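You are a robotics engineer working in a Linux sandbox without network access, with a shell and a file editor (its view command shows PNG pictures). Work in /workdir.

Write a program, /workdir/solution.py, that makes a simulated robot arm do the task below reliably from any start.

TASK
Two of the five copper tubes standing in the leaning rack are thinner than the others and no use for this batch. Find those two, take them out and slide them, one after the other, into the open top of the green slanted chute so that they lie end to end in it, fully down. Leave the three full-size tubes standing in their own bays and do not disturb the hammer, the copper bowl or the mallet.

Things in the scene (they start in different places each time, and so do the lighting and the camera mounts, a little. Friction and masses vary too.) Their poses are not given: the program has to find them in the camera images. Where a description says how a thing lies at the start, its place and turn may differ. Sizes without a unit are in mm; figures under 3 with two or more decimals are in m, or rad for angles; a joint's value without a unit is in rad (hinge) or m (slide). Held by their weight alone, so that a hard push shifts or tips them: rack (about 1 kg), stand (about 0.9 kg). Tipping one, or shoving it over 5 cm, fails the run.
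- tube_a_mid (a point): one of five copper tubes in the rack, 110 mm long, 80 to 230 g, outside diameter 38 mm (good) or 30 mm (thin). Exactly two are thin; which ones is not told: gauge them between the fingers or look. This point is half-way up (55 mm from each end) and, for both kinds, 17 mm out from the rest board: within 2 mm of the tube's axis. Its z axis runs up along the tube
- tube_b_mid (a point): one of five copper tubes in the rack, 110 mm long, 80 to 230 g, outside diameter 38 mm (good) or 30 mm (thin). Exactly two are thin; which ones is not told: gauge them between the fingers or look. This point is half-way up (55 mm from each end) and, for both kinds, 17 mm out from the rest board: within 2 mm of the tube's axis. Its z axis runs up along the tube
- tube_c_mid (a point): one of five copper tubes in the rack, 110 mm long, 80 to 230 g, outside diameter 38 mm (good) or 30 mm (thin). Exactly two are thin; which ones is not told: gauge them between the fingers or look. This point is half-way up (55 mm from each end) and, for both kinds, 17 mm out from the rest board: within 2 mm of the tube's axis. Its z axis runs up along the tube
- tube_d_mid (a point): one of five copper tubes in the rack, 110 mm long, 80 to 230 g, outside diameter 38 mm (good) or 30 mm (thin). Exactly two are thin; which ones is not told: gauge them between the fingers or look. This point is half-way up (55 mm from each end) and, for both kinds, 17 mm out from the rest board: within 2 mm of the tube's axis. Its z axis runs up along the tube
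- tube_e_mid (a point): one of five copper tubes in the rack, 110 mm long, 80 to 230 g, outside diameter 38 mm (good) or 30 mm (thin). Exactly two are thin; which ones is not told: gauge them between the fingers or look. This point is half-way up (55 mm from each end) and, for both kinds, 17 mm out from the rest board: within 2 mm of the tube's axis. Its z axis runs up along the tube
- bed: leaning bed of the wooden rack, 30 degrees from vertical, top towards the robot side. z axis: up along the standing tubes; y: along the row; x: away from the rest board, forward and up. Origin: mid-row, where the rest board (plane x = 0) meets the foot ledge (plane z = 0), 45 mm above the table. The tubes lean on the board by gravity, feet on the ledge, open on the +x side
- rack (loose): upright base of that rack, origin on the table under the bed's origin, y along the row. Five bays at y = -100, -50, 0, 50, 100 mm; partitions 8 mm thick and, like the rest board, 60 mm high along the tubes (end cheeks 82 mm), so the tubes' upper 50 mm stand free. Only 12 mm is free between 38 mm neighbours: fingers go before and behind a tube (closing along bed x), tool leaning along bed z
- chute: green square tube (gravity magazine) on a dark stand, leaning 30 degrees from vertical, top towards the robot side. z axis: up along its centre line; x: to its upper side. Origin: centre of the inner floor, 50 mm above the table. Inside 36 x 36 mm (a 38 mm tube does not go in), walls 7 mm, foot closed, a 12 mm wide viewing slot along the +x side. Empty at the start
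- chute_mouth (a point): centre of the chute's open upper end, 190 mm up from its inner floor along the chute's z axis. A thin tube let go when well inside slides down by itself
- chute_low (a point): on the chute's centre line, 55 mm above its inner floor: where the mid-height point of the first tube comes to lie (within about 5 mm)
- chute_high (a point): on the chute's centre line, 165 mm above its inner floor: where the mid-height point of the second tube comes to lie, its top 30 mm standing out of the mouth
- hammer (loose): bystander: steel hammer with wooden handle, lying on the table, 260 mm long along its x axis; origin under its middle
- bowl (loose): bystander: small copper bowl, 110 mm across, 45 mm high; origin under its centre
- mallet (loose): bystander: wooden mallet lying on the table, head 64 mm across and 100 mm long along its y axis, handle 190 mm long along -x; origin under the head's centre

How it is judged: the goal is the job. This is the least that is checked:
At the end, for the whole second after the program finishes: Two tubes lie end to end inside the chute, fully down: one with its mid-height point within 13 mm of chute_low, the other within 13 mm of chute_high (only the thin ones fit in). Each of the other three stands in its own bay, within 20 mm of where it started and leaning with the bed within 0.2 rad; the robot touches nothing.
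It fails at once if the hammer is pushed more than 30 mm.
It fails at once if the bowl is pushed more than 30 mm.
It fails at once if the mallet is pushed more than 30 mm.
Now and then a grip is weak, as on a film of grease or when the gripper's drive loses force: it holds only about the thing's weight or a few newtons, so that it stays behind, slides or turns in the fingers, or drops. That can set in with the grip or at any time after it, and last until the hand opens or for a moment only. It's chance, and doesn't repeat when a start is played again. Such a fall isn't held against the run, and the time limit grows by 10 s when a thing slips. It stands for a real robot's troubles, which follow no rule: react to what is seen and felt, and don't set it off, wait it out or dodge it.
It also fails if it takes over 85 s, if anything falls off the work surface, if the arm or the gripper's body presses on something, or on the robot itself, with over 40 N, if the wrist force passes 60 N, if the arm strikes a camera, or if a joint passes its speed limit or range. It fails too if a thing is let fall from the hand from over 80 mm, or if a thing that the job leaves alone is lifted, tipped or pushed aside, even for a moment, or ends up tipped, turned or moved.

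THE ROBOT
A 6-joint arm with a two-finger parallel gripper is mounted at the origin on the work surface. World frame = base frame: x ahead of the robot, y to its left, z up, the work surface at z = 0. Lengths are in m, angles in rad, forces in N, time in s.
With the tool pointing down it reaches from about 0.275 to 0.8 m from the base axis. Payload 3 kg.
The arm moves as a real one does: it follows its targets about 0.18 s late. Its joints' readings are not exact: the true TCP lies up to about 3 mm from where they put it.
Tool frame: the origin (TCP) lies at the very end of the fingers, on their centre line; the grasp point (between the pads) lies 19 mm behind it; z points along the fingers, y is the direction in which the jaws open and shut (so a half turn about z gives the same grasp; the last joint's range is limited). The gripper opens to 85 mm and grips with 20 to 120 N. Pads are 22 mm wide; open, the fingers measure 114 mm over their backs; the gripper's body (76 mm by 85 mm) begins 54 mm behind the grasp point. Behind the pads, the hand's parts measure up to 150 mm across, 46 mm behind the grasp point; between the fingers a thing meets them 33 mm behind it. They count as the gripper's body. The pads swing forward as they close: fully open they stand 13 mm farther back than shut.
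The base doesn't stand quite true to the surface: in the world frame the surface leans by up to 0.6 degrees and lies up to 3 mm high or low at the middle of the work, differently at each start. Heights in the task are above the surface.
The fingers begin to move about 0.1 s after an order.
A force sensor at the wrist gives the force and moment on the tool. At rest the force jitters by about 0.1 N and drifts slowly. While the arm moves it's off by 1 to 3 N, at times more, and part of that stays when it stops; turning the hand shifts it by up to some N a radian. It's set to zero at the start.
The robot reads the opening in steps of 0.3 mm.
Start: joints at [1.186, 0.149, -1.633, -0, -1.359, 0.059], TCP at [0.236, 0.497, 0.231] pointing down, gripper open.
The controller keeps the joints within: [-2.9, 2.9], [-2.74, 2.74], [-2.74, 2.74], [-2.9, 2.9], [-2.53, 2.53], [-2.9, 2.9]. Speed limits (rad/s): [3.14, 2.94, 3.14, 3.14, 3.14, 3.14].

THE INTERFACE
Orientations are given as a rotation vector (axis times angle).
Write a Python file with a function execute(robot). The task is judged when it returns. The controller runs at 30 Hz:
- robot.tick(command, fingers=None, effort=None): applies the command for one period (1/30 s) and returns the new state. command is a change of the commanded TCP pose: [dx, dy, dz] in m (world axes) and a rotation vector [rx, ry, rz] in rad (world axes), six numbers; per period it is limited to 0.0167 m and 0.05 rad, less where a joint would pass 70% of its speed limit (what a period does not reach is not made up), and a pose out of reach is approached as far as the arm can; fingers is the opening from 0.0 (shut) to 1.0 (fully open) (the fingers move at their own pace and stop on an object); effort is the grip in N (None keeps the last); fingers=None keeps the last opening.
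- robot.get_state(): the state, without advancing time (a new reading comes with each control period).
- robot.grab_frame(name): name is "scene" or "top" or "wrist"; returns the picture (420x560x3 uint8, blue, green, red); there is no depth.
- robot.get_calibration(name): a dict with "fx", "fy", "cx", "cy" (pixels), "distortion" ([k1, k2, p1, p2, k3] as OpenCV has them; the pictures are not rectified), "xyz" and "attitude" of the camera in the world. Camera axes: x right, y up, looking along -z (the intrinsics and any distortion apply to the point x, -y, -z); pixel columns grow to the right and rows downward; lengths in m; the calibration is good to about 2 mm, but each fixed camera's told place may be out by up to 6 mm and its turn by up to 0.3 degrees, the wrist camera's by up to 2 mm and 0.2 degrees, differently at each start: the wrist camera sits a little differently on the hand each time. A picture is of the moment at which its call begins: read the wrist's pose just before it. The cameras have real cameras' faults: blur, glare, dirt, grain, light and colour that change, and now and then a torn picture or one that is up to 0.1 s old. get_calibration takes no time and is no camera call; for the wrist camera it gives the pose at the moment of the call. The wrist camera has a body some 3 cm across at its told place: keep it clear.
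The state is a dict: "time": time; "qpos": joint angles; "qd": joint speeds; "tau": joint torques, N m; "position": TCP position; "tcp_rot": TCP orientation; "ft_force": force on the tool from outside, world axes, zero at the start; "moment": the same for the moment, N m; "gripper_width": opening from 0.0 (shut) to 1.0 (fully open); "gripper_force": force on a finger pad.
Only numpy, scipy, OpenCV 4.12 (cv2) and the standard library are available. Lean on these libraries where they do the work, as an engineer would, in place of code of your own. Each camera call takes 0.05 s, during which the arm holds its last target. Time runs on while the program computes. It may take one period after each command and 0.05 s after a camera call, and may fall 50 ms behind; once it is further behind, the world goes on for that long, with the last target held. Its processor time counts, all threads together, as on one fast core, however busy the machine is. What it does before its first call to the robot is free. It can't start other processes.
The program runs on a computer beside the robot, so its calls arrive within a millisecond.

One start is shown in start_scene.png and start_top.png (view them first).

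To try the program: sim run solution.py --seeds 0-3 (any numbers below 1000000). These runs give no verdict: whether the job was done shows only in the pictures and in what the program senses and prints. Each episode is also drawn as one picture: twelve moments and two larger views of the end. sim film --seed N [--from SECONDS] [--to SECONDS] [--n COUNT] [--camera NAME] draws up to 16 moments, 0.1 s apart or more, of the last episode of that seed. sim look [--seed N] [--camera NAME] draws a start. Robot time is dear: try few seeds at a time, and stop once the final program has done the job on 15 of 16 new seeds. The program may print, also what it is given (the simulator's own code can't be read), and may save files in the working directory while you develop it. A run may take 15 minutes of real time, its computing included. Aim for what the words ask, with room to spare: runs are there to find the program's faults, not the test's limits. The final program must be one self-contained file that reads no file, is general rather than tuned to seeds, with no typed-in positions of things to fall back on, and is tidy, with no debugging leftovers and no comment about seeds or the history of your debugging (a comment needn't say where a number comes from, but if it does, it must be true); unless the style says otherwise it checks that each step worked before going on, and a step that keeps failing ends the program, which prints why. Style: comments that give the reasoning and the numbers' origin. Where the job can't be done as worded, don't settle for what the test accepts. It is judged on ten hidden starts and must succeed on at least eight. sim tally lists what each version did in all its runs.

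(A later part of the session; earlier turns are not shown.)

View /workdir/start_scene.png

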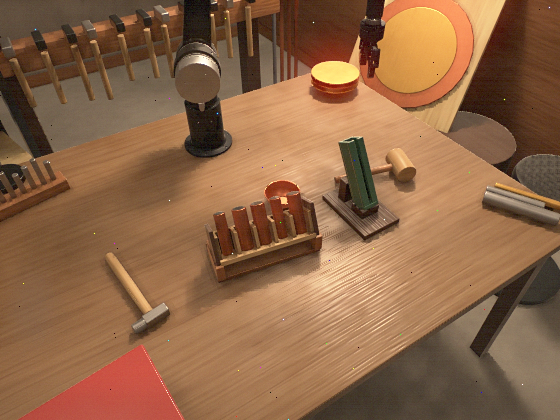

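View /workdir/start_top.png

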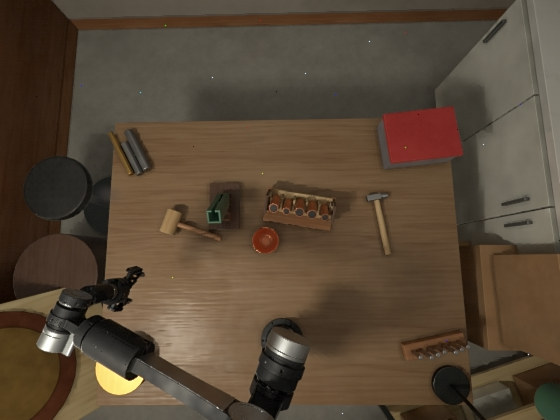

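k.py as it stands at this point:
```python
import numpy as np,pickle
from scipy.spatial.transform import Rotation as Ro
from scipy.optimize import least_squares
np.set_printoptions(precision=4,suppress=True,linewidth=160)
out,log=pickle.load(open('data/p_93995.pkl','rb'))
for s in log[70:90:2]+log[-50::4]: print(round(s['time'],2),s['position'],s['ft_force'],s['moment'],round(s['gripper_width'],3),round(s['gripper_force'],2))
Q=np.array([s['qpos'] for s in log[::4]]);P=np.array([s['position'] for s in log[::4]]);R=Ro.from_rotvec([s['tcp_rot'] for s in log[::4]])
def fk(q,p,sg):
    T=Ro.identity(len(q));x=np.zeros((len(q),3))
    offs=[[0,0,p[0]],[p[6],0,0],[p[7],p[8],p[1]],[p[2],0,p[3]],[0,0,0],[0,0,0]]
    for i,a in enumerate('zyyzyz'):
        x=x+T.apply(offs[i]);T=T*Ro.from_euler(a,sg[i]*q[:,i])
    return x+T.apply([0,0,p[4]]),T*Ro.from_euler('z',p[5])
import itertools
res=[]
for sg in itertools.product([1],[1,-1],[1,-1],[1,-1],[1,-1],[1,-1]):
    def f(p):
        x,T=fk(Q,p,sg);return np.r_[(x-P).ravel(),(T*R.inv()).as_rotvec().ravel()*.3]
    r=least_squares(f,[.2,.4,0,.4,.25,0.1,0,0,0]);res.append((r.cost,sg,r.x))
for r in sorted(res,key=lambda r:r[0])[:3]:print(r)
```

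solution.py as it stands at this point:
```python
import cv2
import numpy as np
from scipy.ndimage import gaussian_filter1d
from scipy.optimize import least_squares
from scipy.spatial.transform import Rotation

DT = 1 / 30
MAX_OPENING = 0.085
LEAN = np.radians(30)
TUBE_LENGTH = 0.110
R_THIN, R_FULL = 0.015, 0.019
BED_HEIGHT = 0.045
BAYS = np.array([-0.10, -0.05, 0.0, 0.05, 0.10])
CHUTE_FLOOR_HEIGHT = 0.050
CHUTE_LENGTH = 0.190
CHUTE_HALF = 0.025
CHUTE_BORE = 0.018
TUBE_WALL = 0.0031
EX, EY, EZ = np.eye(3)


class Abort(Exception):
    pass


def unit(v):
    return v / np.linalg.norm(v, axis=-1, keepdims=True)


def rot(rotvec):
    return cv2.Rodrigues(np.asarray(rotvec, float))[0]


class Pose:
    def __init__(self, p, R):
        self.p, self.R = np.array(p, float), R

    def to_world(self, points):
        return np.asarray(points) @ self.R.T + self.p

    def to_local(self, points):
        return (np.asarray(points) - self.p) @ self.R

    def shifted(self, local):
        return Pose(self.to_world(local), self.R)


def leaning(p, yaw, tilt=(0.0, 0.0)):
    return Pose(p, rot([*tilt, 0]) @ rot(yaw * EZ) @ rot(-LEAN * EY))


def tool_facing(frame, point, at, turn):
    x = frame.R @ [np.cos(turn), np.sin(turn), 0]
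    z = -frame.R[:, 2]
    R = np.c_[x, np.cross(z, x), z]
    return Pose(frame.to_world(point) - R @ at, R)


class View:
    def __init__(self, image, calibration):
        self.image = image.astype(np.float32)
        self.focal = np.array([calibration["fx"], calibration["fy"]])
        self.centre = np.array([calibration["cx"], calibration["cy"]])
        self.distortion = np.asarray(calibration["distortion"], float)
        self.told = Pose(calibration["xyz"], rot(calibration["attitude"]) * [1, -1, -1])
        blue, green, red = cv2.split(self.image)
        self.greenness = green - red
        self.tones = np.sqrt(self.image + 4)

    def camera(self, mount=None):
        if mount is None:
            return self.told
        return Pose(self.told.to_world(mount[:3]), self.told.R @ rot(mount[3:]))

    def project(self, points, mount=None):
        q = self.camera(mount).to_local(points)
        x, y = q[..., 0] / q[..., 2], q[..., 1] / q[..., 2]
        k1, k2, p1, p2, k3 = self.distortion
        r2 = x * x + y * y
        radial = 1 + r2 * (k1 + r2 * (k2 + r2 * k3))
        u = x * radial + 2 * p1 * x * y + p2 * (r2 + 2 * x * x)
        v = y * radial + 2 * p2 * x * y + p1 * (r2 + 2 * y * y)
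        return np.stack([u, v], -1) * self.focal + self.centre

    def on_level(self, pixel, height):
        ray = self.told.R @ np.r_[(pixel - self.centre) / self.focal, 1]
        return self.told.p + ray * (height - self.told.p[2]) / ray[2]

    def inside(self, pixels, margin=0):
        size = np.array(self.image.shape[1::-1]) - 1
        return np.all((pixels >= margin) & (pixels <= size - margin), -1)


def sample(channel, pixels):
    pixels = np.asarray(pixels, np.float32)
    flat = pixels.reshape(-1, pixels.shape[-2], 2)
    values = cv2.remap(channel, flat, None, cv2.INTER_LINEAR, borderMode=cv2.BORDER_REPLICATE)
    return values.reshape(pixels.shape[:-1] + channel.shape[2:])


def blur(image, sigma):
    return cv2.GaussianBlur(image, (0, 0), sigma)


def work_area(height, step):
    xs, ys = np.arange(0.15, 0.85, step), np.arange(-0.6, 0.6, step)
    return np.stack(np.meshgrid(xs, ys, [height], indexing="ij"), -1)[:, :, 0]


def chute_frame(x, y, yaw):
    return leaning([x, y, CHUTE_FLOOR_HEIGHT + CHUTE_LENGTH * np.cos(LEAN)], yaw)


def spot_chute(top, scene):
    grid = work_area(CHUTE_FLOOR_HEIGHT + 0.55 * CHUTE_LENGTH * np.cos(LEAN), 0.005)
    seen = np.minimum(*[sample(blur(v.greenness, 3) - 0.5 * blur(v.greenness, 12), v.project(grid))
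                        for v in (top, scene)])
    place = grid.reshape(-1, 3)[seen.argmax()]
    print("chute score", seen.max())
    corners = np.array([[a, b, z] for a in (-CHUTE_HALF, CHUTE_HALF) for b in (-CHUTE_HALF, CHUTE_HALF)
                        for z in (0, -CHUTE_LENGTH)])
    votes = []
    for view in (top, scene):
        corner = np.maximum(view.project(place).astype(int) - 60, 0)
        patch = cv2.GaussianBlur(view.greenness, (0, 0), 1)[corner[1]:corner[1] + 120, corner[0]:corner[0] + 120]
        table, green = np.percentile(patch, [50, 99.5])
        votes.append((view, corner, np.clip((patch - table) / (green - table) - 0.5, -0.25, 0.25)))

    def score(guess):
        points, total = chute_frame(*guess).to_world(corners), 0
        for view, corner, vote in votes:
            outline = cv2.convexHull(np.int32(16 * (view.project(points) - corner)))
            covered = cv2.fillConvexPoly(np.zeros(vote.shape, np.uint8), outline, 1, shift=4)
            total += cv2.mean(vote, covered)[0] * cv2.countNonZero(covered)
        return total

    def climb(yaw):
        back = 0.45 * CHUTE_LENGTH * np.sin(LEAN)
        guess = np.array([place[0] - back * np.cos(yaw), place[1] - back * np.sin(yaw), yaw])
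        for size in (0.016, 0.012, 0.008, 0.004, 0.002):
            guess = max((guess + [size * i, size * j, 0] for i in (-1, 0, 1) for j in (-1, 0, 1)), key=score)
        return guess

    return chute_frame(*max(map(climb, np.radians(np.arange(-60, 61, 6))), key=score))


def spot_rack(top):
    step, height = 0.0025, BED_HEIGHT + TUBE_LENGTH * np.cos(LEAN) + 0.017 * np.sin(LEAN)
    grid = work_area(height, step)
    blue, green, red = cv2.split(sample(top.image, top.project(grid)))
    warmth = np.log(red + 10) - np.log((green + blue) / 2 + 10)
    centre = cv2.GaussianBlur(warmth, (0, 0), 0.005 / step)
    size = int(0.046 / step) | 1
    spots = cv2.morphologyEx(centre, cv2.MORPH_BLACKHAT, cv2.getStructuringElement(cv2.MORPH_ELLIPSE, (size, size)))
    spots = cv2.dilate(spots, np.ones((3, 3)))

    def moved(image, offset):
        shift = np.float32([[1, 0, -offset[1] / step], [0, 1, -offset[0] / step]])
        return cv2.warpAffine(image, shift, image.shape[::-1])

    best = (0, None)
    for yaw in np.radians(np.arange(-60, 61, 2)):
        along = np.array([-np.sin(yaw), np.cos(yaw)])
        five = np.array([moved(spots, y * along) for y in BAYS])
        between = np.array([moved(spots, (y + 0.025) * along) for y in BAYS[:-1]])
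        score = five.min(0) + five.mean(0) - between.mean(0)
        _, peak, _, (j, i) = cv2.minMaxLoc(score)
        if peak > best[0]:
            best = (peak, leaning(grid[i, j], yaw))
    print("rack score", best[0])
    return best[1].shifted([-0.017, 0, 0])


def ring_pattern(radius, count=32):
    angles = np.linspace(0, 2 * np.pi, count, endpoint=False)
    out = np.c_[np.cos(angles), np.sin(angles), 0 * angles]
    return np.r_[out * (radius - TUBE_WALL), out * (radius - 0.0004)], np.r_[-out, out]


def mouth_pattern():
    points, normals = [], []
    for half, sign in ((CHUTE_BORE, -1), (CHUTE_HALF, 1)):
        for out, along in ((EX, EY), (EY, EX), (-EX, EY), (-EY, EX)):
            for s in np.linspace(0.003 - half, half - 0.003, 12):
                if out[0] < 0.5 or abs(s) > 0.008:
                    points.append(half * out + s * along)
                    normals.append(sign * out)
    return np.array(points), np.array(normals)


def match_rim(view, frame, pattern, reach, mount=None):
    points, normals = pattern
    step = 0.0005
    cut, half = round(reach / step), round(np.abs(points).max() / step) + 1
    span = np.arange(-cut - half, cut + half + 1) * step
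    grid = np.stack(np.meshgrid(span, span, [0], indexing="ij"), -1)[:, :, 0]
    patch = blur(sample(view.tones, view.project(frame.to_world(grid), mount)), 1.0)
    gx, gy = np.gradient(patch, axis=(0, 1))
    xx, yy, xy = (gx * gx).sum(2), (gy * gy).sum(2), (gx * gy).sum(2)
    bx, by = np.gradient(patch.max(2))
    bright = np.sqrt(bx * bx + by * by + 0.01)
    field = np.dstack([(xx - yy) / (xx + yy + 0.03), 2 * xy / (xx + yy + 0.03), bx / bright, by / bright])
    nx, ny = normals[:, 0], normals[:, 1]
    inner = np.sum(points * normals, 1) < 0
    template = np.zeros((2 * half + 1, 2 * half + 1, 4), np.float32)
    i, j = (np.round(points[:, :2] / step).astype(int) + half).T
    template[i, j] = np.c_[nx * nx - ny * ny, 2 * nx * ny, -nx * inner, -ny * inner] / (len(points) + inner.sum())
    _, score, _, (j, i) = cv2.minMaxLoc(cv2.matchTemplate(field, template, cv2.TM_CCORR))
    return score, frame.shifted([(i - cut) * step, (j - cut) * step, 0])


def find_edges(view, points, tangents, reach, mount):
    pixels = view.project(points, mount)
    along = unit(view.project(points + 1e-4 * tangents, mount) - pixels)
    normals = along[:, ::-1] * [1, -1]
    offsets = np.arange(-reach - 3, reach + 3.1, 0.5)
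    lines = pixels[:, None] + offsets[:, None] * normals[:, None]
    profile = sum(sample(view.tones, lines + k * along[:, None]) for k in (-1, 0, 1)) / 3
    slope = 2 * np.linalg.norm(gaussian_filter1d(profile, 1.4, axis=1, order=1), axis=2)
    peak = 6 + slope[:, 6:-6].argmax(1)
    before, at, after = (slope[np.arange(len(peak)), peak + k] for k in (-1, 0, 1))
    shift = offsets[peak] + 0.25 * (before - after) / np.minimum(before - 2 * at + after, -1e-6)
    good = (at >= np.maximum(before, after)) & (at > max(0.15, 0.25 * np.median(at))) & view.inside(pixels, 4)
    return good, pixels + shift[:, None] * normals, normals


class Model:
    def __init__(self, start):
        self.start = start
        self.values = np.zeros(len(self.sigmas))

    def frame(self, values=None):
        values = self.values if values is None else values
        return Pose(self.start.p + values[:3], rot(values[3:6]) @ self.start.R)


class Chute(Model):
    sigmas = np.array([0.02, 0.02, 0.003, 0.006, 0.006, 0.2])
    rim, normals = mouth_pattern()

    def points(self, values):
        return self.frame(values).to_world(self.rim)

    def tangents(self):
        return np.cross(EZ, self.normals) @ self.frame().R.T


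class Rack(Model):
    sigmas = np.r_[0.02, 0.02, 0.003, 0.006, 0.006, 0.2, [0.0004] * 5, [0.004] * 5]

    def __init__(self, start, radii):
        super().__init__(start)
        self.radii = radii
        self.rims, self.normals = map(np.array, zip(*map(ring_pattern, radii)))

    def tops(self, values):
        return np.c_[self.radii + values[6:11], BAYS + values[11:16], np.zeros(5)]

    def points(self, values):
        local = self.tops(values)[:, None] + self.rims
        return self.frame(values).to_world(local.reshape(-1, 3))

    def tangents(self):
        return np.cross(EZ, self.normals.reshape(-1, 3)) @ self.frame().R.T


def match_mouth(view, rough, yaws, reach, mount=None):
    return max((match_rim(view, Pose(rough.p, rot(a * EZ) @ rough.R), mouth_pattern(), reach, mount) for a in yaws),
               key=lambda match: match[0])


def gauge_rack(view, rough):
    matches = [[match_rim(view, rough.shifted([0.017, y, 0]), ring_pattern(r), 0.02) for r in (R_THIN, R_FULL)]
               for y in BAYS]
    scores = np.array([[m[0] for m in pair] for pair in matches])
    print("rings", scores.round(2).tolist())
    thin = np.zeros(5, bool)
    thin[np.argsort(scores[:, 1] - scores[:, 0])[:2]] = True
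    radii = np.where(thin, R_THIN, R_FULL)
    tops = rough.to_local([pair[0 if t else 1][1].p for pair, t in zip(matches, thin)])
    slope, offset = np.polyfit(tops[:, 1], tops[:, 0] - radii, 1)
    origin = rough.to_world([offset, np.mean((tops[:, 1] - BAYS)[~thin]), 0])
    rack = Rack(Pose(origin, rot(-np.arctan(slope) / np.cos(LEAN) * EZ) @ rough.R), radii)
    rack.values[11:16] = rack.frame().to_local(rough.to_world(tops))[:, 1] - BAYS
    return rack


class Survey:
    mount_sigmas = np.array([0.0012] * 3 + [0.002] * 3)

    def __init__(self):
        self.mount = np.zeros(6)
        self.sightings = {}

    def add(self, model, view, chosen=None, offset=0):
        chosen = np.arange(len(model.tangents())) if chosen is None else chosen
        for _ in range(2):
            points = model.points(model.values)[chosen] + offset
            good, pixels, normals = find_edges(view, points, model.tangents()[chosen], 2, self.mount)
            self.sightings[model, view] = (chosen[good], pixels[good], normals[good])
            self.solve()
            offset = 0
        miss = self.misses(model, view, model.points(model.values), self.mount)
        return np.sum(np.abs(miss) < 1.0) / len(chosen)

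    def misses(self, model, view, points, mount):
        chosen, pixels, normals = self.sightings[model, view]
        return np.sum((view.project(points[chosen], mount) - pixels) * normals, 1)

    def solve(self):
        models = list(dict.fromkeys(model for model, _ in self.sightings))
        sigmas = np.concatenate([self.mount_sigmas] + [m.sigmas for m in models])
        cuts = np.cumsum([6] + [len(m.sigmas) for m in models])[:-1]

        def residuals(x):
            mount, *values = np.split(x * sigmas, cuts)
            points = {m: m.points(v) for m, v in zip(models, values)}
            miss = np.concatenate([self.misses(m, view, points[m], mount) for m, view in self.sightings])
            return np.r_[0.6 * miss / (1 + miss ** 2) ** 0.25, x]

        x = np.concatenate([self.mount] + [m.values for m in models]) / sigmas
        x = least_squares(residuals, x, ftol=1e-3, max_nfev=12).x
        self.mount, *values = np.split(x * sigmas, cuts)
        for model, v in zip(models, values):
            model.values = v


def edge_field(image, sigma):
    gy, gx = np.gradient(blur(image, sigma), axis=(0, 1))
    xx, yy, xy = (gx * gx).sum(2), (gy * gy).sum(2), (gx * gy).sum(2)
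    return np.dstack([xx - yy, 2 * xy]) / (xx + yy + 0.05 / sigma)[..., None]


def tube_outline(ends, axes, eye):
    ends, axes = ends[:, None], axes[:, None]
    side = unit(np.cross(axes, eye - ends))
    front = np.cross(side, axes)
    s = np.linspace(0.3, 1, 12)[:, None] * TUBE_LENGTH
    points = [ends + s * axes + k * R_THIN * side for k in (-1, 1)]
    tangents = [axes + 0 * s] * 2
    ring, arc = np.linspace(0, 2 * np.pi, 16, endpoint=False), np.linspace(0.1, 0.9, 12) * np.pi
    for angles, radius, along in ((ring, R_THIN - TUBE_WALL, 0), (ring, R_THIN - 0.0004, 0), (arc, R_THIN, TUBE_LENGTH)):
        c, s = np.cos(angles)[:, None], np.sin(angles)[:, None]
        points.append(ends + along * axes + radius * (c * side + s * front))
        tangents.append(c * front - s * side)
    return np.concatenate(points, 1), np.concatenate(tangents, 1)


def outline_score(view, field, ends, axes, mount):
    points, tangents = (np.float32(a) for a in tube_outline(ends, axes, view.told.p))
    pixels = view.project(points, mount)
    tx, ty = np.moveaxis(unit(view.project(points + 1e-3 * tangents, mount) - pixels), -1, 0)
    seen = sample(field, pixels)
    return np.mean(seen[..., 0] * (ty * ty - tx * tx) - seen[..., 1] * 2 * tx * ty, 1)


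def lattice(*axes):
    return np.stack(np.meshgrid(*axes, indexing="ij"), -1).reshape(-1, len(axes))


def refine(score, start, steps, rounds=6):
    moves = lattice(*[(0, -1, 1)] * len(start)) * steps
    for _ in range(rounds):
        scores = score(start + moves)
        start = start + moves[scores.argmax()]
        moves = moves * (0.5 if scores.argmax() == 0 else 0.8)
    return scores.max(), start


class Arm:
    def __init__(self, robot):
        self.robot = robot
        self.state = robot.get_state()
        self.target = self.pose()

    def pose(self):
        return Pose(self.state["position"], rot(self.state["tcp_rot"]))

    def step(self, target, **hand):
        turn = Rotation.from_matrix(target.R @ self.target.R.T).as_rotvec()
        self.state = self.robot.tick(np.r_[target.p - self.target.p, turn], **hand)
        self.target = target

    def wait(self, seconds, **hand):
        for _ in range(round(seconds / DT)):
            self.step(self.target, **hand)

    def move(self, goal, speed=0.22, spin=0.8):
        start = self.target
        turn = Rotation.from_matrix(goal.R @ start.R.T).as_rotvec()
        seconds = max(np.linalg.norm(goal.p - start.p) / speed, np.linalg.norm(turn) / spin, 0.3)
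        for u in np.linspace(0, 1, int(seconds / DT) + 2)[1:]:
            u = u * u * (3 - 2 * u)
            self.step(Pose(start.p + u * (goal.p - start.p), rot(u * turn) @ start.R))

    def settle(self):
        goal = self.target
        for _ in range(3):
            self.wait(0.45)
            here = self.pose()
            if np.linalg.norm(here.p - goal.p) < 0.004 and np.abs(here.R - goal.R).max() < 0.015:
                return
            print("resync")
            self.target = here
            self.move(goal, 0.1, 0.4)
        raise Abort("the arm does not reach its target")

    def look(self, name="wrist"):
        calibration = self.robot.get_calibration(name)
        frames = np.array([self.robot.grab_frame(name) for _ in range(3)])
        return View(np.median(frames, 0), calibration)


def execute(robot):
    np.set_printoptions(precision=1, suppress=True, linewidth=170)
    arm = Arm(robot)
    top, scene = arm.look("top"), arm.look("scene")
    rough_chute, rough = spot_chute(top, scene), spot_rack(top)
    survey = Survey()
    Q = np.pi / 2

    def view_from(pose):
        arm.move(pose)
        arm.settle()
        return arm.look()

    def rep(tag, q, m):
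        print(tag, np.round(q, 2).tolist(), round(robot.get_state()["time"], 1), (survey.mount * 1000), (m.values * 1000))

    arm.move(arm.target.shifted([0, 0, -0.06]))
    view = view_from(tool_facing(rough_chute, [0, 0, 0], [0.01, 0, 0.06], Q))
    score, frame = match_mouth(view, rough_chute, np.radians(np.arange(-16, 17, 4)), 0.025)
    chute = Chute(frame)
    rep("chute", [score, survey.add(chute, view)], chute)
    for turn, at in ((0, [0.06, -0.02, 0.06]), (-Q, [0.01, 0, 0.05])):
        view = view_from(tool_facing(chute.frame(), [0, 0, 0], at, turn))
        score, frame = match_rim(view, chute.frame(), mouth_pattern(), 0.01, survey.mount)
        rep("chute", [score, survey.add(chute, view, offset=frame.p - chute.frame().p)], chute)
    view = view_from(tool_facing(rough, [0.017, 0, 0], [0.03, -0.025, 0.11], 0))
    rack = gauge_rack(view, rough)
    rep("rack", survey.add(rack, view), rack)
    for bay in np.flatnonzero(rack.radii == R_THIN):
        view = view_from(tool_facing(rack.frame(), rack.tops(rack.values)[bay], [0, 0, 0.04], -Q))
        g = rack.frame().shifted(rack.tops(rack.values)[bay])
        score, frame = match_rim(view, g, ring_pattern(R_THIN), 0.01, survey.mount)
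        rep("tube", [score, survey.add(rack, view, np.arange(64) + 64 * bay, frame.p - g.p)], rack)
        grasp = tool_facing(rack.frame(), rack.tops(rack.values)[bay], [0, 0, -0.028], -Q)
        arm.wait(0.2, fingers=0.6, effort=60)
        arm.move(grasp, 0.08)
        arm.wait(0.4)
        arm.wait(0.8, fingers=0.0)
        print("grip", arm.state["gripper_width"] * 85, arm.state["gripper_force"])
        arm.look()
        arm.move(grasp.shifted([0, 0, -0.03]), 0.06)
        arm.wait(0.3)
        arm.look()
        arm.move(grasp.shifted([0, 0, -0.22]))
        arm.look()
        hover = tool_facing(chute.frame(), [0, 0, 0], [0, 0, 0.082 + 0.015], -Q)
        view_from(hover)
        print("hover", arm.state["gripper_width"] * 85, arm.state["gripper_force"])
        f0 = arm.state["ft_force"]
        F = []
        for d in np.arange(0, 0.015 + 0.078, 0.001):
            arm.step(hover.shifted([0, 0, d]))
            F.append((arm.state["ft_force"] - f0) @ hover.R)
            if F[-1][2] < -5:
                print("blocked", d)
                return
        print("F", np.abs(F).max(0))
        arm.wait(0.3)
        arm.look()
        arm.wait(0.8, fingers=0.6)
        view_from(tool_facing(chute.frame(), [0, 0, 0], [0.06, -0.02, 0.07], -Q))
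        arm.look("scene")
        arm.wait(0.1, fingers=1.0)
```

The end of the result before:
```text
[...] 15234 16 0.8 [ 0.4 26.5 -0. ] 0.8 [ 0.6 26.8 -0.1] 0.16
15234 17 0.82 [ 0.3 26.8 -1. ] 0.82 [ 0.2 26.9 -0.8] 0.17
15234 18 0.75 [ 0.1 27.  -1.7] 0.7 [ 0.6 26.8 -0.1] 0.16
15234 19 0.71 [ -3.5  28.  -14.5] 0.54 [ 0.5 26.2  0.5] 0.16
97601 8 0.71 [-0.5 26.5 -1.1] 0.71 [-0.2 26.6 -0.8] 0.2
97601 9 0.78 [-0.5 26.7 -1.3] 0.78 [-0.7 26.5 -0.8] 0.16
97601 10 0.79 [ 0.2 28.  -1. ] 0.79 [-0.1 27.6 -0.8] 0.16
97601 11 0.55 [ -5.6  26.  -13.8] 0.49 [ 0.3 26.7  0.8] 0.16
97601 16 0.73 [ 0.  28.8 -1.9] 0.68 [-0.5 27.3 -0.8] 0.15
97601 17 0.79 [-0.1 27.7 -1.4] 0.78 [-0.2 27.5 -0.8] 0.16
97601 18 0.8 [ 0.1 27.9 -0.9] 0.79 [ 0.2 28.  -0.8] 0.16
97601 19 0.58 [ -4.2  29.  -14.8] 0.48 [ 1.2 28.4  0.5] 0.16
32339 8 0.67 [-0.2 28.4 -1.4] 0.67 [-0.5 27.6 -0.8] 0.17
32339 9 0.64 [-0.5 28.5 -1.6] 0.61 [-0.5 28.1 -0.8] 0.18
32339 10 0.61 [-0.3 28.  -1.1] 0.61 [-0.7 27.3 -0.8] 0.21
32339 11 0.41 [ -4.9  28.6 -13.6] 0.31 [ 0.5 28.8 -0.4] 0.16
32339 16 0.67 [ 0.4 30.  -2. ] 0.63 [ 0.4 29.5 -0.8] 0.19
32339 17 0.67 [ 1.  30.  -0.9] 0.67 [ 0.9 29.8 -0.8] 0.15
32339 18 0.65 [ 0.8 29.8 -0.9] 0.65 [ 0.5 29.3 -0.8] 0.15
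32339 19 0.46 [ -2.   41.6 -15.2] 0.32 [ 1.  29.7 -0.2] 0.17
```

```bash
cd /workdir; cat > t7.py <<'E'
from solution import *
import pickle,time
M={93995:[-0.33,-2.11,0.27,1.58,-0.08,-3.21],15234:[1.3,-1.59,-0.31,1.69,0.59,-3.29],97601:[-0.03,-2.3,-0.28,2.39,-1.22,-2.64],32339:[0.05,-0.97,0.08,-0.19,-0.1,-3.81]}
ims=[]
for i in (9,10):
  for k,m in M.items():
    m=np.array(m)/1e3
    fr,log=pickle.load(open(f'data/r_{k}.pkl','rb'))
    v=View(np.median([f[1] for f in fr[3*i:3*i+3]],0),fr[3*i+1][2]);st=fr[3*i+1][3];T=Pose(st['position'],rot(st['tcp_rot']))
    P,_=tube_outline(T.to_world([[0,0,-.028]]),T.R[:,2][None],v.told.p)
    im=cv2.resize((255*(v.image/255)**.6).astype(np.uint8),None,fx=4,fy=4,interpolation=cv2.INTER_CUBIC)
    for p in (v.project(P[0],m)+.5)*4-.5:cv2.circle(im,tuple(np.round(p).astype(int).tolist()),2,(0,255,255),-1)
    ims.append(im[680:1440,1120:1600])
cv2.imwrite('m.png',np.vstack([np.hstack(ims[:4]),np.hstack(ims[4:])]))
E
python3 t7.py
```

View /workdir/m.png

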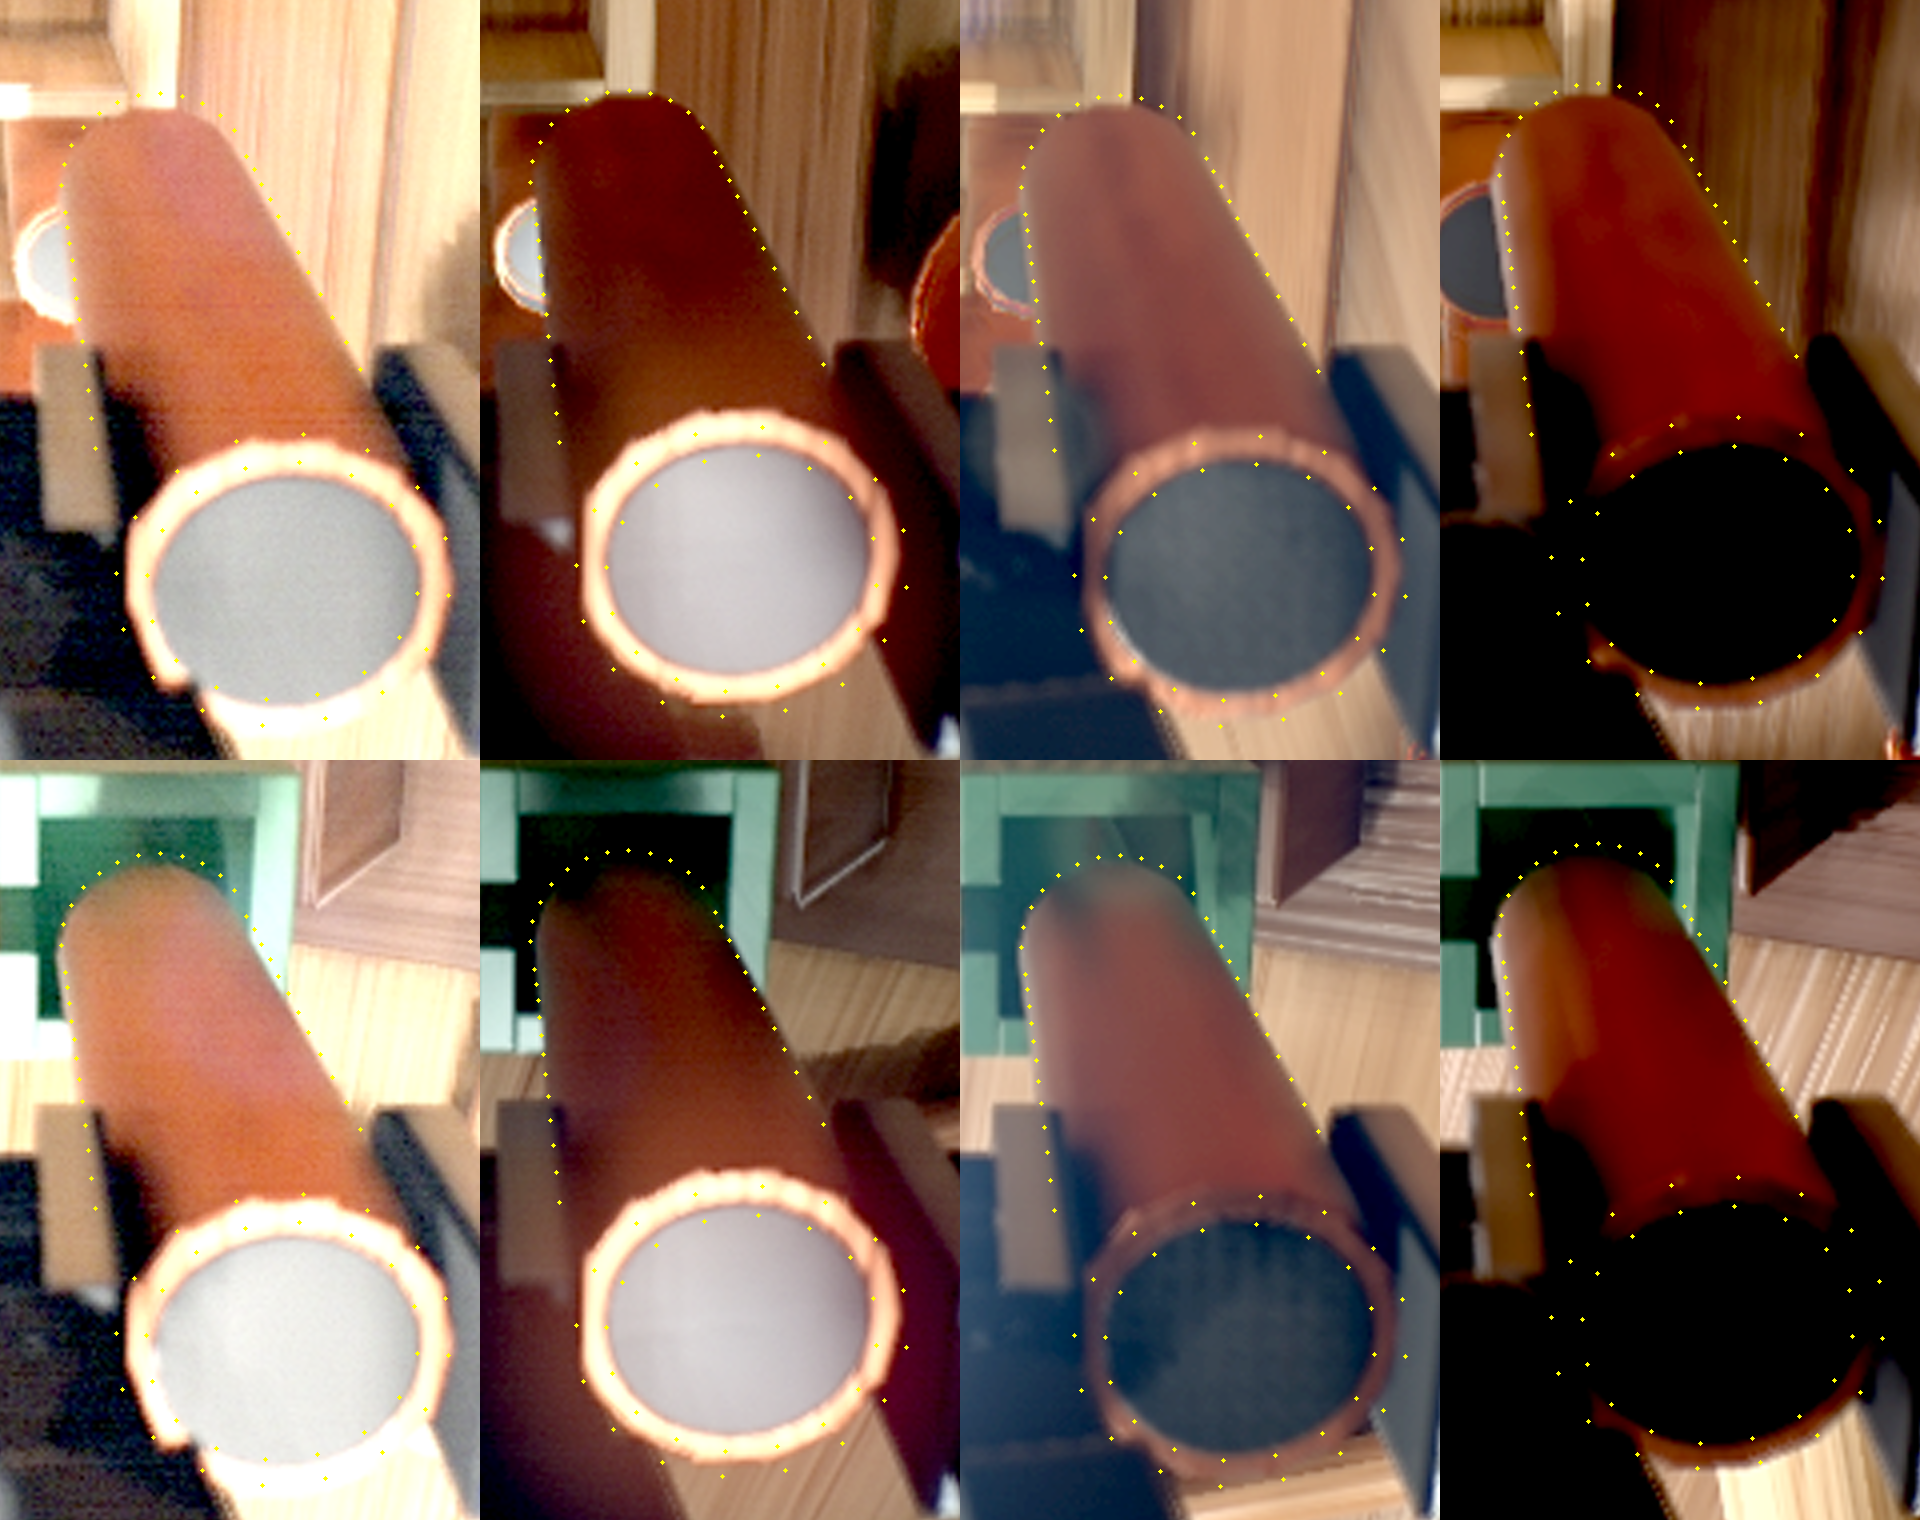

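```bash
cd /workdir; cat > k.py <<'E'
import numpy as np,pickle,glob
from scipy.spatial.transform import Rotation as Ro
from scipy.optimize import least_squares
np.set_printoptions(precision=4,suppress=True,linewidth=160)
log=[l[2] for f in glob.glob('data/r_*') for l in pickle.load(open(f,'rb'))[1][::10]]
Q=np.array([s['qpos'] for s in log]);P=np.array([s['position'] for s in log]);R=Ro.from_rotvec([s['tcp_rot'] for s in log])
sg=[1,1,-1,1,-1,1]
def fk(q,p):
    T=Ro.identity(len(q));x=np.zeros((len(q),3))
    offs=[[0,0,0],[p[0],p[1],p[2]],[p[3],0,p[4]],[p[5],p[6],p[7]],[0,0,0],[p[8],p[9],0]]
    for i,a in enumerate('zyyzyz'):
        x=x+T.apply(offs[i]);T=T*Ro.from_euler(a,sg[i]*q[:,i])
    return x+T.apply([0,0,p[10]]),T*Ro.from_euler('z',np.pi)
def f(p):
    x,T=fk(Q,p);return np.r_[(x-P).ravel(),(T*R.inv()).as_rotvec().ravel()*.3]
r=least_squares(f,[0,0,.2,0,.4,0,0,.4,0,0,.3]);print(r.x,np.abs(r.fun).max(),r.fun.std())
E
python3 k.py
```

```text
[ 0.      0.0417  0.283   0.      0.3768  0.     -0.0236  0.5043  0.     -0.0504  0.3186] 7.37519170161023e-11 2.9779679566318913e-11
```

```bash
cd /workdir; python3 - <<'E'
s=open('solution.py').read()
s=s.replace('    print("chute score", seen.max())\n','').replace('    print("rack score", best[0])\n','')
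s=s.replace('''    s = np.linspace(0.3, 1, 12)[:, None] * TUBE_LENGTH
    points = [ends + s * axes + k * R_THIN * side for k in (-1, 1)]''','''    radius = R_THIN - 0.0004
    s = np.linspace(0.3, 0.95, 12)[:, None] * TUBE_LENGTH
    points = [ends + s * axes + k * radius * side for k in (-1, 1)]''')
s=s.replace('''    for angles, radius, along in ((ring, R_THIN - TUBE_WALL, 0), (ring, R_THIN - 0.0004, 0), (arc, R_THIN, TUBE_LENGTH)):''','''    for angles, r, along in ((arc, radius - 0.001, TUBE_LENGTH), (ring, R_THIN - TUBE_WALL, 0), (ring, radius, 0)):''').replace("along * axes + radius * (c","along * axes + r * (c")
s=s.replace("def outline_score(view, field, ends, axes, mount):\n    points, tangents = (np.float32(a) for a in tube_outline(ends, axes, view.told.p))","def outline_score(view, field, ends, axes, mount, part=slice(None)):\n    points, tangents = (a[:, part] for a in tube_outline(ends, axes, view.told.p))")
s=s[:s.index('class Arm:')]+'''LINKS = np.array([[0, 0, 0], [0, 0.0417, 0.283], [0, 0, 0.3768], [0, -0.0236, 0.5043], [0, 0, 0], [0, -0.0504, 0]])
JOINT_AXES = np.array([EZ, EY, -EY, EZ, -EY, EZ])
TOOL_LENGTH = 0.3186
JOINT_RANGE = np.array([2.9, 2.74, 2.74, 2.9, 2.53, 2.9])


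def forward(q):
    p, R, origins, axes = np.zeros(3), np.eye(3), [], []
    for link, axis, angle in zip(LINKS, JOINT_AXES, q):
        p = p + R @ link
        origins.append(p)
        axes.append(R @ axis)
        R = R @ rot(angle * axis)
    p = p + TOOL_LENGTH * R[:, 2]
    return Pose(p, R * [-1, -1, 1]), np.c_[np.cross(axes, p - np.array(origins)), axes].T


def turn_between(a, b):
    return Rotation.from_matrix(b.R @ a.R.T).as_rotvec()


def line(start, goal, count=40):
    turn = turn_between(start, goal)
    return [Pose(start.p + u * (goal.p - start.p), rot(u * turn) @ start.R) for u in np.linspace(0, 1, count + 1)]


def follow(q, poses):
    track = []
    for goal in poses:
        for _ in range(6):
            here, jacobian = forward(q)
            error = np.r_[goal.p - here.p, turn_between(here, goal)]
            if np.abs(error).max() < 2e-3:
                break
            q = q + np.clip(np.linalg.solve(jacobian, error), -0.5, 0.5)
        else:
            return None
        if np.any(np.abs(q) > JOINT_RANGE - 0.05):
            return None
        track.append(q)
    return np.array(track)


class Arm:
    def __init__(self, robot):
        self.robot = robot
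        self.state = robot.get_state()
        self.target = self.pose()

    def pose(self):
        return Pose(self.state["position"], rot(self.state["tcp_rot"]))

    def opening(self):
        return self.state["gripper_width"] * MAX_OPENING

    def step(self, target, **hand):
        self.state = self.robot.tick(np.r_[target.p - self.target.p, turn_between(self.target, target)], **hand)
        self.target = target

    def wait(self, seconds, **hand):
        forces = []
        for _ in range(round(seconds / DT)):
            self.step(self.target, **hand)
            forces.append(self.state["ft_force"])
        return np.mean(forces[-4:], 0)

    def open_to(self, width, seconds=DT):
        self.wait(seconds, fingers=width / MAX_OPENING)

    def move(self, *goals, speed=0.3, watch=None):
        corners = [self.target, *goals]
        legs = []
        q = self.state["qpos"]
        for start, goal in zip(corners, goals):
            track = follow(q, line(start, goal, 6))
            if track is None:
                raise Abort("a move is out of the arm's reach")
            q = track[-1]
            turn = turn_between(start, goal)
            seconds = max(np.linalg.norm(goal.p - start.p) / speed, np.linalg.norm(turn) / 0.95,
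                          6 * np.abs(np.diff(track[1:], axis=0)).max() / 1.25, 0.35)
            legs.append((goal.p - start.p, turn, seconds))
        begins = np.cumsum([0] + [b[2] - 0.4 * min(b[2], c[2]) for b, c in zip(legs, legs[1:])])
        for t in np.arange(DT, begins[-1] + legs[-1][2] + DT, DT):
            p, R = corners[0].p, corners[0].R
            for (shift, turn, seconds), begin in zip(legs, begins):
                u = np.clip((t - begin) / seconds, 0, 1)
                u = u * u * (3 - 2 * u)
                p, R = p + u * shift, rot(u * turn) @ R
            self.step(Pose(p, R))
            if watch:
                watch()

    def settle(self):
        goal = self.target
        for _ in range(3):
            self.wait(0.5)
            here = self.pose()
            if np.linalg.norm(here.p - goal.p) < 0.004 and np.linalg.norm(turn_between(here, goal)) < 0.015:
                return
            print("resync")
            self.target = here
            self.move(goal, speed=0.1)
        raise Abort("the arm does not reach its target")

    def feel_along(self, direction, distance, speed, limit, watch=None):
        start, rest = self.target, self.wait(4 * DT)
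        pushes, done, stride = [], 0.0, 0.0
        while done < distance:
            stride = min(stride + 0.2 * DT * DT, speed * DT)
            done = min(done + stride, distance)
            self.step(Pose(start.p + done * direction, start.R))
            pushes.append((rest - self.state["ft_force"]) @ direction)
            if watch:
                watch()
            if min(pushes[-2:]) > limit or pushes[-1] > 3 * limit:
                done = min(done, (self.pose().p - start.p) @ direction + 0.0005)
                self.step(Pose(start.p + done * direction, start.R))
                if (rest - self.wait(0.3)) @ direction > 0.6 * limit:
                    return False
                pushes, stride = [0.0], 0.0
        return (rest - self.wait(0.3)) @ direction < limit

    def look(self, name="wrist"):
        frames = [self.robot.grab_frame(name)]
        calibration, self.state = self.robot.get_calibration(name), self.robot.get_state()
        frames += [self.robot.grab_frame(name) for _ in range(2)]
        a, b, c = frames
        return View(np.maximum(np.minimum(a, b), np.minimum(np.maximum(a, b), c)), calibration)

    def look_from(self, *goals):
        self.move(*goals)
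        self.settle()
        return self.look()


class Lost(Exception):
    pass


GRIP_DEPTH = 0.028
SIDEWAYS = -np.pi / 2
PAD_HALF = 0.011


def held_axes(grips):
    grips = np.atleast_2d(grips)
    axes = np.sin(grips[:, 2:]) * EX + np.cos(grips[:, 2:]) * EZ
    return grips[:, :1] * np.cross(EY, axes) - grips[:, 1:2] * axes, axes


class Job:
    def __init__(self, robot):
        self.arm = Arm(robot)
        self.survey = Survey()

    def log(self, *words):
        print(f"{self.arm.state['time']:5.1f} s", *words)

    def locate(self):
        arm, survey = self.arm, self.survey
        self.before = top, scene = arm.look("top"), arm.look("scene")
        rough_chute, rough_rack = spot_chute(top, scene), spot_rack(top)
        view = arm.look_from(arm.target.shifted([0, 0, -0.07]), tool_facing(rough_chute, [0, 0, 0], [0.01, 0, 0.06], -SIDEWAYS))
        score, mouth = match_mouth(view, rough_chute, np.radians(np.arange(-16, 17, 4)), 0.025)
        self.chute = chute = Chute(mouth)
        self.log("mouth", score, survey.add(chute, view))
        for turn, at in ((0, [0.06, -0.02, 0.06]), (SIDEWAYS, [0.01, 0, 0.05])):
            view = arm.look_from(tool_facing(chute.frame(), [0, 0, 0], at, turn))
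            score, mouth = match_rim(view, chute.frame(), mouth_pattern(), 0.01, survey.mount)
            self.log("mouth", score, survey.add(chute, view, offset=mouth.p - chute.frame().p))
        view = arm.look_from(tool_facing(rough_rack, [0.017, 0, 0], [0.03, -0.025, 0.11], -0.3))
        self.rack = gauge_rack(view, rough_rack)
        self.log("rack", survey.add(self.rack, view))

    def check_hold(self):
        if self.arm.opening() < 0.02:
            raise Lost

    def measure_grip(self, expected):
        view, tool = self.arm.look(), self.arm.pose()

        def scorer(sigma):
            field = edge_field(view.tones, sigma)

            def score(grips):
                ends, axes = held_axes(grips)
                return outline_score(view, field, tool.to_world(ends), axes @ tool.R.T, self.survey.mount)
            return score

        coarse, fine = scorer(2.5), scorer(1.2)
        near_score, near = refine(fine, expected, [0.0007, 0.0007, 0.005])
        grid = expected + lattice(np.arange(-0.008, 0.0081, 0.002), np.arange(-0.026, 0.024, 0.002), np.radians(np.arange(-16, 17, 2)))
        score, grip = max((refine(fine, grid[i], [0.001, 0.001, 0.015]) for i in np.argsort(-coarse(grid))[:5]), key=lambda r: r[0])
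        self.log("grip", round(near_score, 2), near * [1e3, 1e3, 57.3], round(score, 2), grip * [1e3, 1e3, 57.3], round(self.arm.state["gripper_force"]))
        self.check_hold()
        return grip if score > max(near_score + 0.12, 0.45) else expected

    def take_from_bay(self, bay):
        arm, rack, survey = self.arm, self.rack, self.survey
        arm.open_to(0.06)
        top = rack.frame().shifted(rack.tops(rack.values)[bay])
        above = tool_facing(top, [0, 0, 0], [0, 0, 0.04], SIDEWAYS)
        view = arm.look_from(Pose(above.p + [0, 0, max(0, arm.target.p[2] - above.p[2] - 0.03)], above.R), above)
        score, seen = match_rim(view, top, ring_pattern(R_THIN), 0.015, survey.mount)
        self.log("bay", bay, round(score, 2), top.to_local(seen.p) * 1e3)
        if score < 0.6:
            return None
        if np.linalg.norm(seen.p - top.p) < 0.004:
            survey.add(rack, view, np.arange(64) + 64 * bay, seen.p - top.p)
            seen = rack.frame().shifted(rack.tops(rack.values)[bay])
        grasp = tool_facing(seen, [0, 0, 0], [0, 0, -GRIP_DEPTH], SIDEWAYS)
        arm.open_to(0.048)
        arm.move(grasp.shifted([0, 0, -0.001]), speed=0.08)
        arm.wait(0.2)
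        for width in np.linspace(0.04, 0.026, 8):
            arm.open_to(width)
        arm.wait(0.6, fingers=0.0, effort=60)
        self.log("width", arm.opening(), arm.state["gripper_force"])
        arm.move(grasp.shifted([0, -0.004, -0.02]), speed=0.05, watch=self.check_hold)
        arm.wait(0.1)
        return self.measure_grip(np.array([0, GRIP_DEPTH, 0]))

    def over_mouth(self, grip, gap):
        (end,), (axis,) = held_axes(grip)
        upright = tool_facing(self.chute.frame(), [0, 0, gap], [0, 0, 0], SIDEWAYS)
        R = upright.R @ rot(-grip[2] * EY)
        return Pose(upright.p - R @ (end + TUBE_LENGTH * axis), R)

    def deliver(self, grip):
        arm = self.arm
        hover = self.over_mouth(grip, 0.035)
        clear = arm.target.shifted([0, -0.015, -0.15])
        beside = Pose(hover.p + 0.09 * unit((clear.p - hover.p) * [1, 1, 0]), hover.R)
        arm.move(clear, beside, hover, watch=self.check_hold)
        grip = self.measure_grip(grip)
        arm.move(self.over_mouth(grip, 0.006), speed=0.08, watch=self.check_hold)
        arm.wait(0.25)
        down = -self.chute.frame().R[:, 2]
        self.log("aim", (arm.pose().p - arm.target.p) @ arm.target.R * 1e3)
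        if not arm.feel_along(down, 0.012, 0.02, 2.5, self.check_hold):
            arm.look()
            raise Abort("blocked")
        if not arm.feel_along(down, TUBE_LENGTH - grip[1] - 0.011, 0.06, 3.5, self.check_hold):
            self.log("stopped", self.chute.frame().to_local(arm.pose().p))
        arm.look()
        arm.open_to(0.05, 0.5)
        arm.move(arm.target.shifted([0, 0, -0.07]))

    def count_loaded(self):
        frame = self.chute.frame()
        view = self.arm.look_from(tool_facing(frame, [0, 0, 0], [0.065, -0.022, 0.085], SIDEWAYS))
        scores = [match_rim(view, frame.shifted([-0.002, 0, z]), ring_pattern(R_THIN), 0.004, self.survey.mount)[0] for z in (-0.08, 0.03)]
        self.log("in chute", np.round(scores, 2).tolist())

    def run(self):
        self.locate()
        for bay in np.flatnonzero(self.rack.radii == R_THIN):
            for _ in range(3):
                try:
                    grip = self.take_from_bay(bay)
                    if grip is not None:
                        self.deliver(grip)
                        self.count_loaded()
                    break
                except Lost:
                    self.log("LOST", self.arm.pose().p * 1e3)
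                    self.arm.move(self.arm.target.shifted([0, 0, -0.05]))
        self.log("mount", self.survey.mount * 1e3)


def execute(robot):
    np.set_printoptions(precision=1, suppress=True, linewidth=170)
    try:
        Job(robot).run()
    except Abort as reason:
        print("stopped:", reason)
'''
open('solution.py','w').write(s)
E
cat solution.py rec.py > dev.py; sim run dev.py --seeds 4-7
```

```text
seed 4: ran (35.72 s, 2.25 s of it while the program computed)
  peaks (forces smoothed over 0.04 s; joint_speed as a share of its limit): {'wrist_N': 9.77, 'joint_speed': 0.53}
  printed:
    key 9663
      2.9 s mouth 0.9670567512512207 1.0
      5.4 s mouth 0.9758012890815735 0.9069767441860465
      7.7 s mouth 0.9870975017547607 1.0
    rings [[0.35, 0.27], [0.42, 0.68], [0.51, 0.93], [0.92, 0.39], [0.47, 0.95]]
      9.4 s rack 0.7875
     12.0 s bay 0 0.95 [ 1.5 -0.5  0. ]
     14.2 s width 0.028247072599531617 59.589166045188904
     14.8 s grip 0.64 [ 1.1 26.9 -0.3] 0.64 [-1.5 24.7 -3.9] 59
     16.8 s grip 0.85 [ 1.3 26.7  0.5] 0.85 [ 1.3 26.8  0.5] 59
     17.6 s aim [-1.  -0.4 -1.4]
     22.4 s in chute [0.92, 0.44]
     24.5 s bay 3 0.95 [-0.5 -0.5 -0. ]
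     26.6 s width 0.028247072599531617 59.76035177707672
     27.2 s grip 0.61 [ 1.3 26.3  0.2] 0.7 [-0.7 25.6 -3.6] 59
     28.7 s grip 0.86 [ 1.3 26.4  0.3] 0.86 [ 1.4 26.6  0.3] 59
     29.5 s aim [-1.  -0.4 -1.3]
     34.3 s in chute [0.35, 0.97]
     34.3 s mount [-0.  -0.5 -0.3  0.1  1.1 -4.5]
seed 5: ran (36.93 s, 2.39 s of it while the program computed)
  peaks (forces smoothed over 0.04 s; joint_speed as a share of its limit): {'wrist_N': 12.18, 'joint_speed': 0.56}
  printed:
    key 27912
      4.0 s mouth 0.9704416990280151 0.9418604651162791
      6.4 s mouth 0.9695371389389038 0.9069767441860465
      8.7 s mouth 0.9845705032348633 0.9883720930232558
    rings [[0.43, 0.95], [0.91, 0.38], [0.44, 0.92], [0.93, 0.34], [0.53, 0.98]]
     10.7 s rack 0.896875
     13.3 s bay 1 0.95 [1. 0. 0.]
     15.6 s width 0.028247072599531617 58.82401943206787
     16.1 s grip 0.75 [-0.4 25.9 -0.9] 0.76 [-0.4 25.8 -1.5] 59
     18.0 s grip 0.73 [-0.  25.4 -0.4] 0.75 [-0.8 23.4  0.2] 59
     18.8 s aim [ 0.1  0.  -0.8]
     23.6 s in chute [0.09, 0.38]
     25.7 s bay 3 0.97 [ 0.   0.5 -0. ]
     27.9 s width 0.02901744730679157 27.43885964155197
     28.4 s grip 0.72 [ 0.1 26.8 -0.1] 0.73 [-1.4 25.4 -2.5] 26
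     29.8 s grip 0.8 [-0.  25.4 -0. ] 0.81 [-0.8 24.1  0.2] 27
     30.7 s aim [-0.1  0.2 -0.7]
     35.5 s in chute [0.33, 0.95]
     35.5 s mount [-0.6  0.4 -0.2 -0.8  0.3 -5. ]
seed 6: ran (35.79 s, 1.96 s of it while the program computed)
  peaks (forces smoothed over 0.04 s; joint_speed as a share of its limit): {'wrist_N': 13.87, 'joint_speed': 0.53}
  printed:
    key 86193
      3.5 s mouth 0.9671026468276978 0.9883720930232558
      6.0 s mouth 0.9556713700294495 0.9186046511627907
      8.3 s mouth 0.9664522409439087 0.872093023255814
    rings [[0.46, 0.97], [0.44, 0.91], [0.91, 0.38], [0.91, 0.32], [0.45, 0.93]]
     10.4 s rack 0.60625
     12.9 s bay 2 0.91 [ 0.5  1.  -0. ]
     15.0 s width 0.028247072599531617 59.969531893730164
     15.6 s grip 0.6 [ 0.3 26.7 -1.1] 0.65 [-1.8 25.4 -4. ] 59
     17.1 s grip 0.85 [-0.  25.6 -0.2] 0.85 [-0.3 25.2 -0.1] 59
     17.9 s aim [-1.9 -0.5 -1.2]
     22.8 s in chute [0.77, 0.43]
     24.7 s bay 3 0.92 [0. 0. 0.]
     26.9 s width 0.028247072599531617 59.50444579124451
     27.4 s grip 0.61 [ 1.3 27.3  0.1] 0.67 [-1.6 25.6 -3.7] 59
     28.8 s grip 0.87 [ 0.2 25.8  0.1] 0.87 [ 0.2 25.8  0.2] 59
     29.6 s aim [-1.6 -0.4 -1.2]
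     34.4 s in chute [0.37, 0.98]
     34.4 s mount [-0.5 -1.3  0.5  0.1 -0.6 -3.4]
seed 7: ran (39.92 s, 2.08 s of it while the program computed)
  peaks (forces smoothed over 0.04 s; joint_speed as a share of its limit): {'wrist_N': 11.1, 'joint_speed': 0.54}
  printed:
    key 38880
      3.0 s mouth 0.9728070497512817 0.9651162790697675
      5.5 s mouth 0.9443539381027222 0.7209302325581395
      7.9 s mouth 0.8491783738136292 0.813953488372093
    rings [[0.38, 0.88], [0.86, 0.35], [0.91, 0.46], [0.35, 0.9], [0.38, 0.88]]
      9.6 s rack 0.753125
     12.3 s bay 1 0.92 [ 1.5 -0.   0. ]
     14.5 s width 0.028247072599531617 59.863210916519165
     15.1 s grip 0.51 [ 0.2 25.4 -0. ] 0.59 [-1.7 24.  -3.1] 59
     16.6 s grip 0.6 [ 0.5 25.6 -0.6] 0.6 [-2.6 19.5  0.3] 59
     17.3 s aim [-0.7 -1.4 -1.5]
     22.1 s in chute [0.33, 0.27]
     24.1 s bay 2 0.89 [ 0.5  0.  -0. ]
     26.2 s width 0.029531030444964874 5.166229158639908
     26.7 s grip 0.32 [ 0.7 28.5 -0. ] 0.58 [-1. 10.  0.] 5
     27.2 s LOST [599.5 -97.4 172.2]
     28.8 s bay 2 0.9 [1.  0.5 0. ]
     30.9 s width 0.028247072599531617 59.42013323307037
     31.4 s grip 0.53 [-0.  25.4  0.1] 0.54 [-0.2 24.6  0.9] 59
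     32.8 s grip 0.59 [-0.  25.4 -0.9] 0.6 [-2.  21.3 -0.2] 59
     33.6 s aim [-1.4  0.2 -0.6]
     38.5 s in chute [0.31, 0.94]
     38.5 s mount [ 0.5 -1.2  0.3  1.7  0.4 -2.9]
seed 4 drawn, picture: /workdir/pics/film_17_4.png
seed 5 drawn, picture: /workdir/pics/film_17_5.png
seed 6 drawn, picture: /workdir/pics/film_17_6.png
seed 7 drawn, picture: /workdir/pics/film_17_7.png
4 run
```

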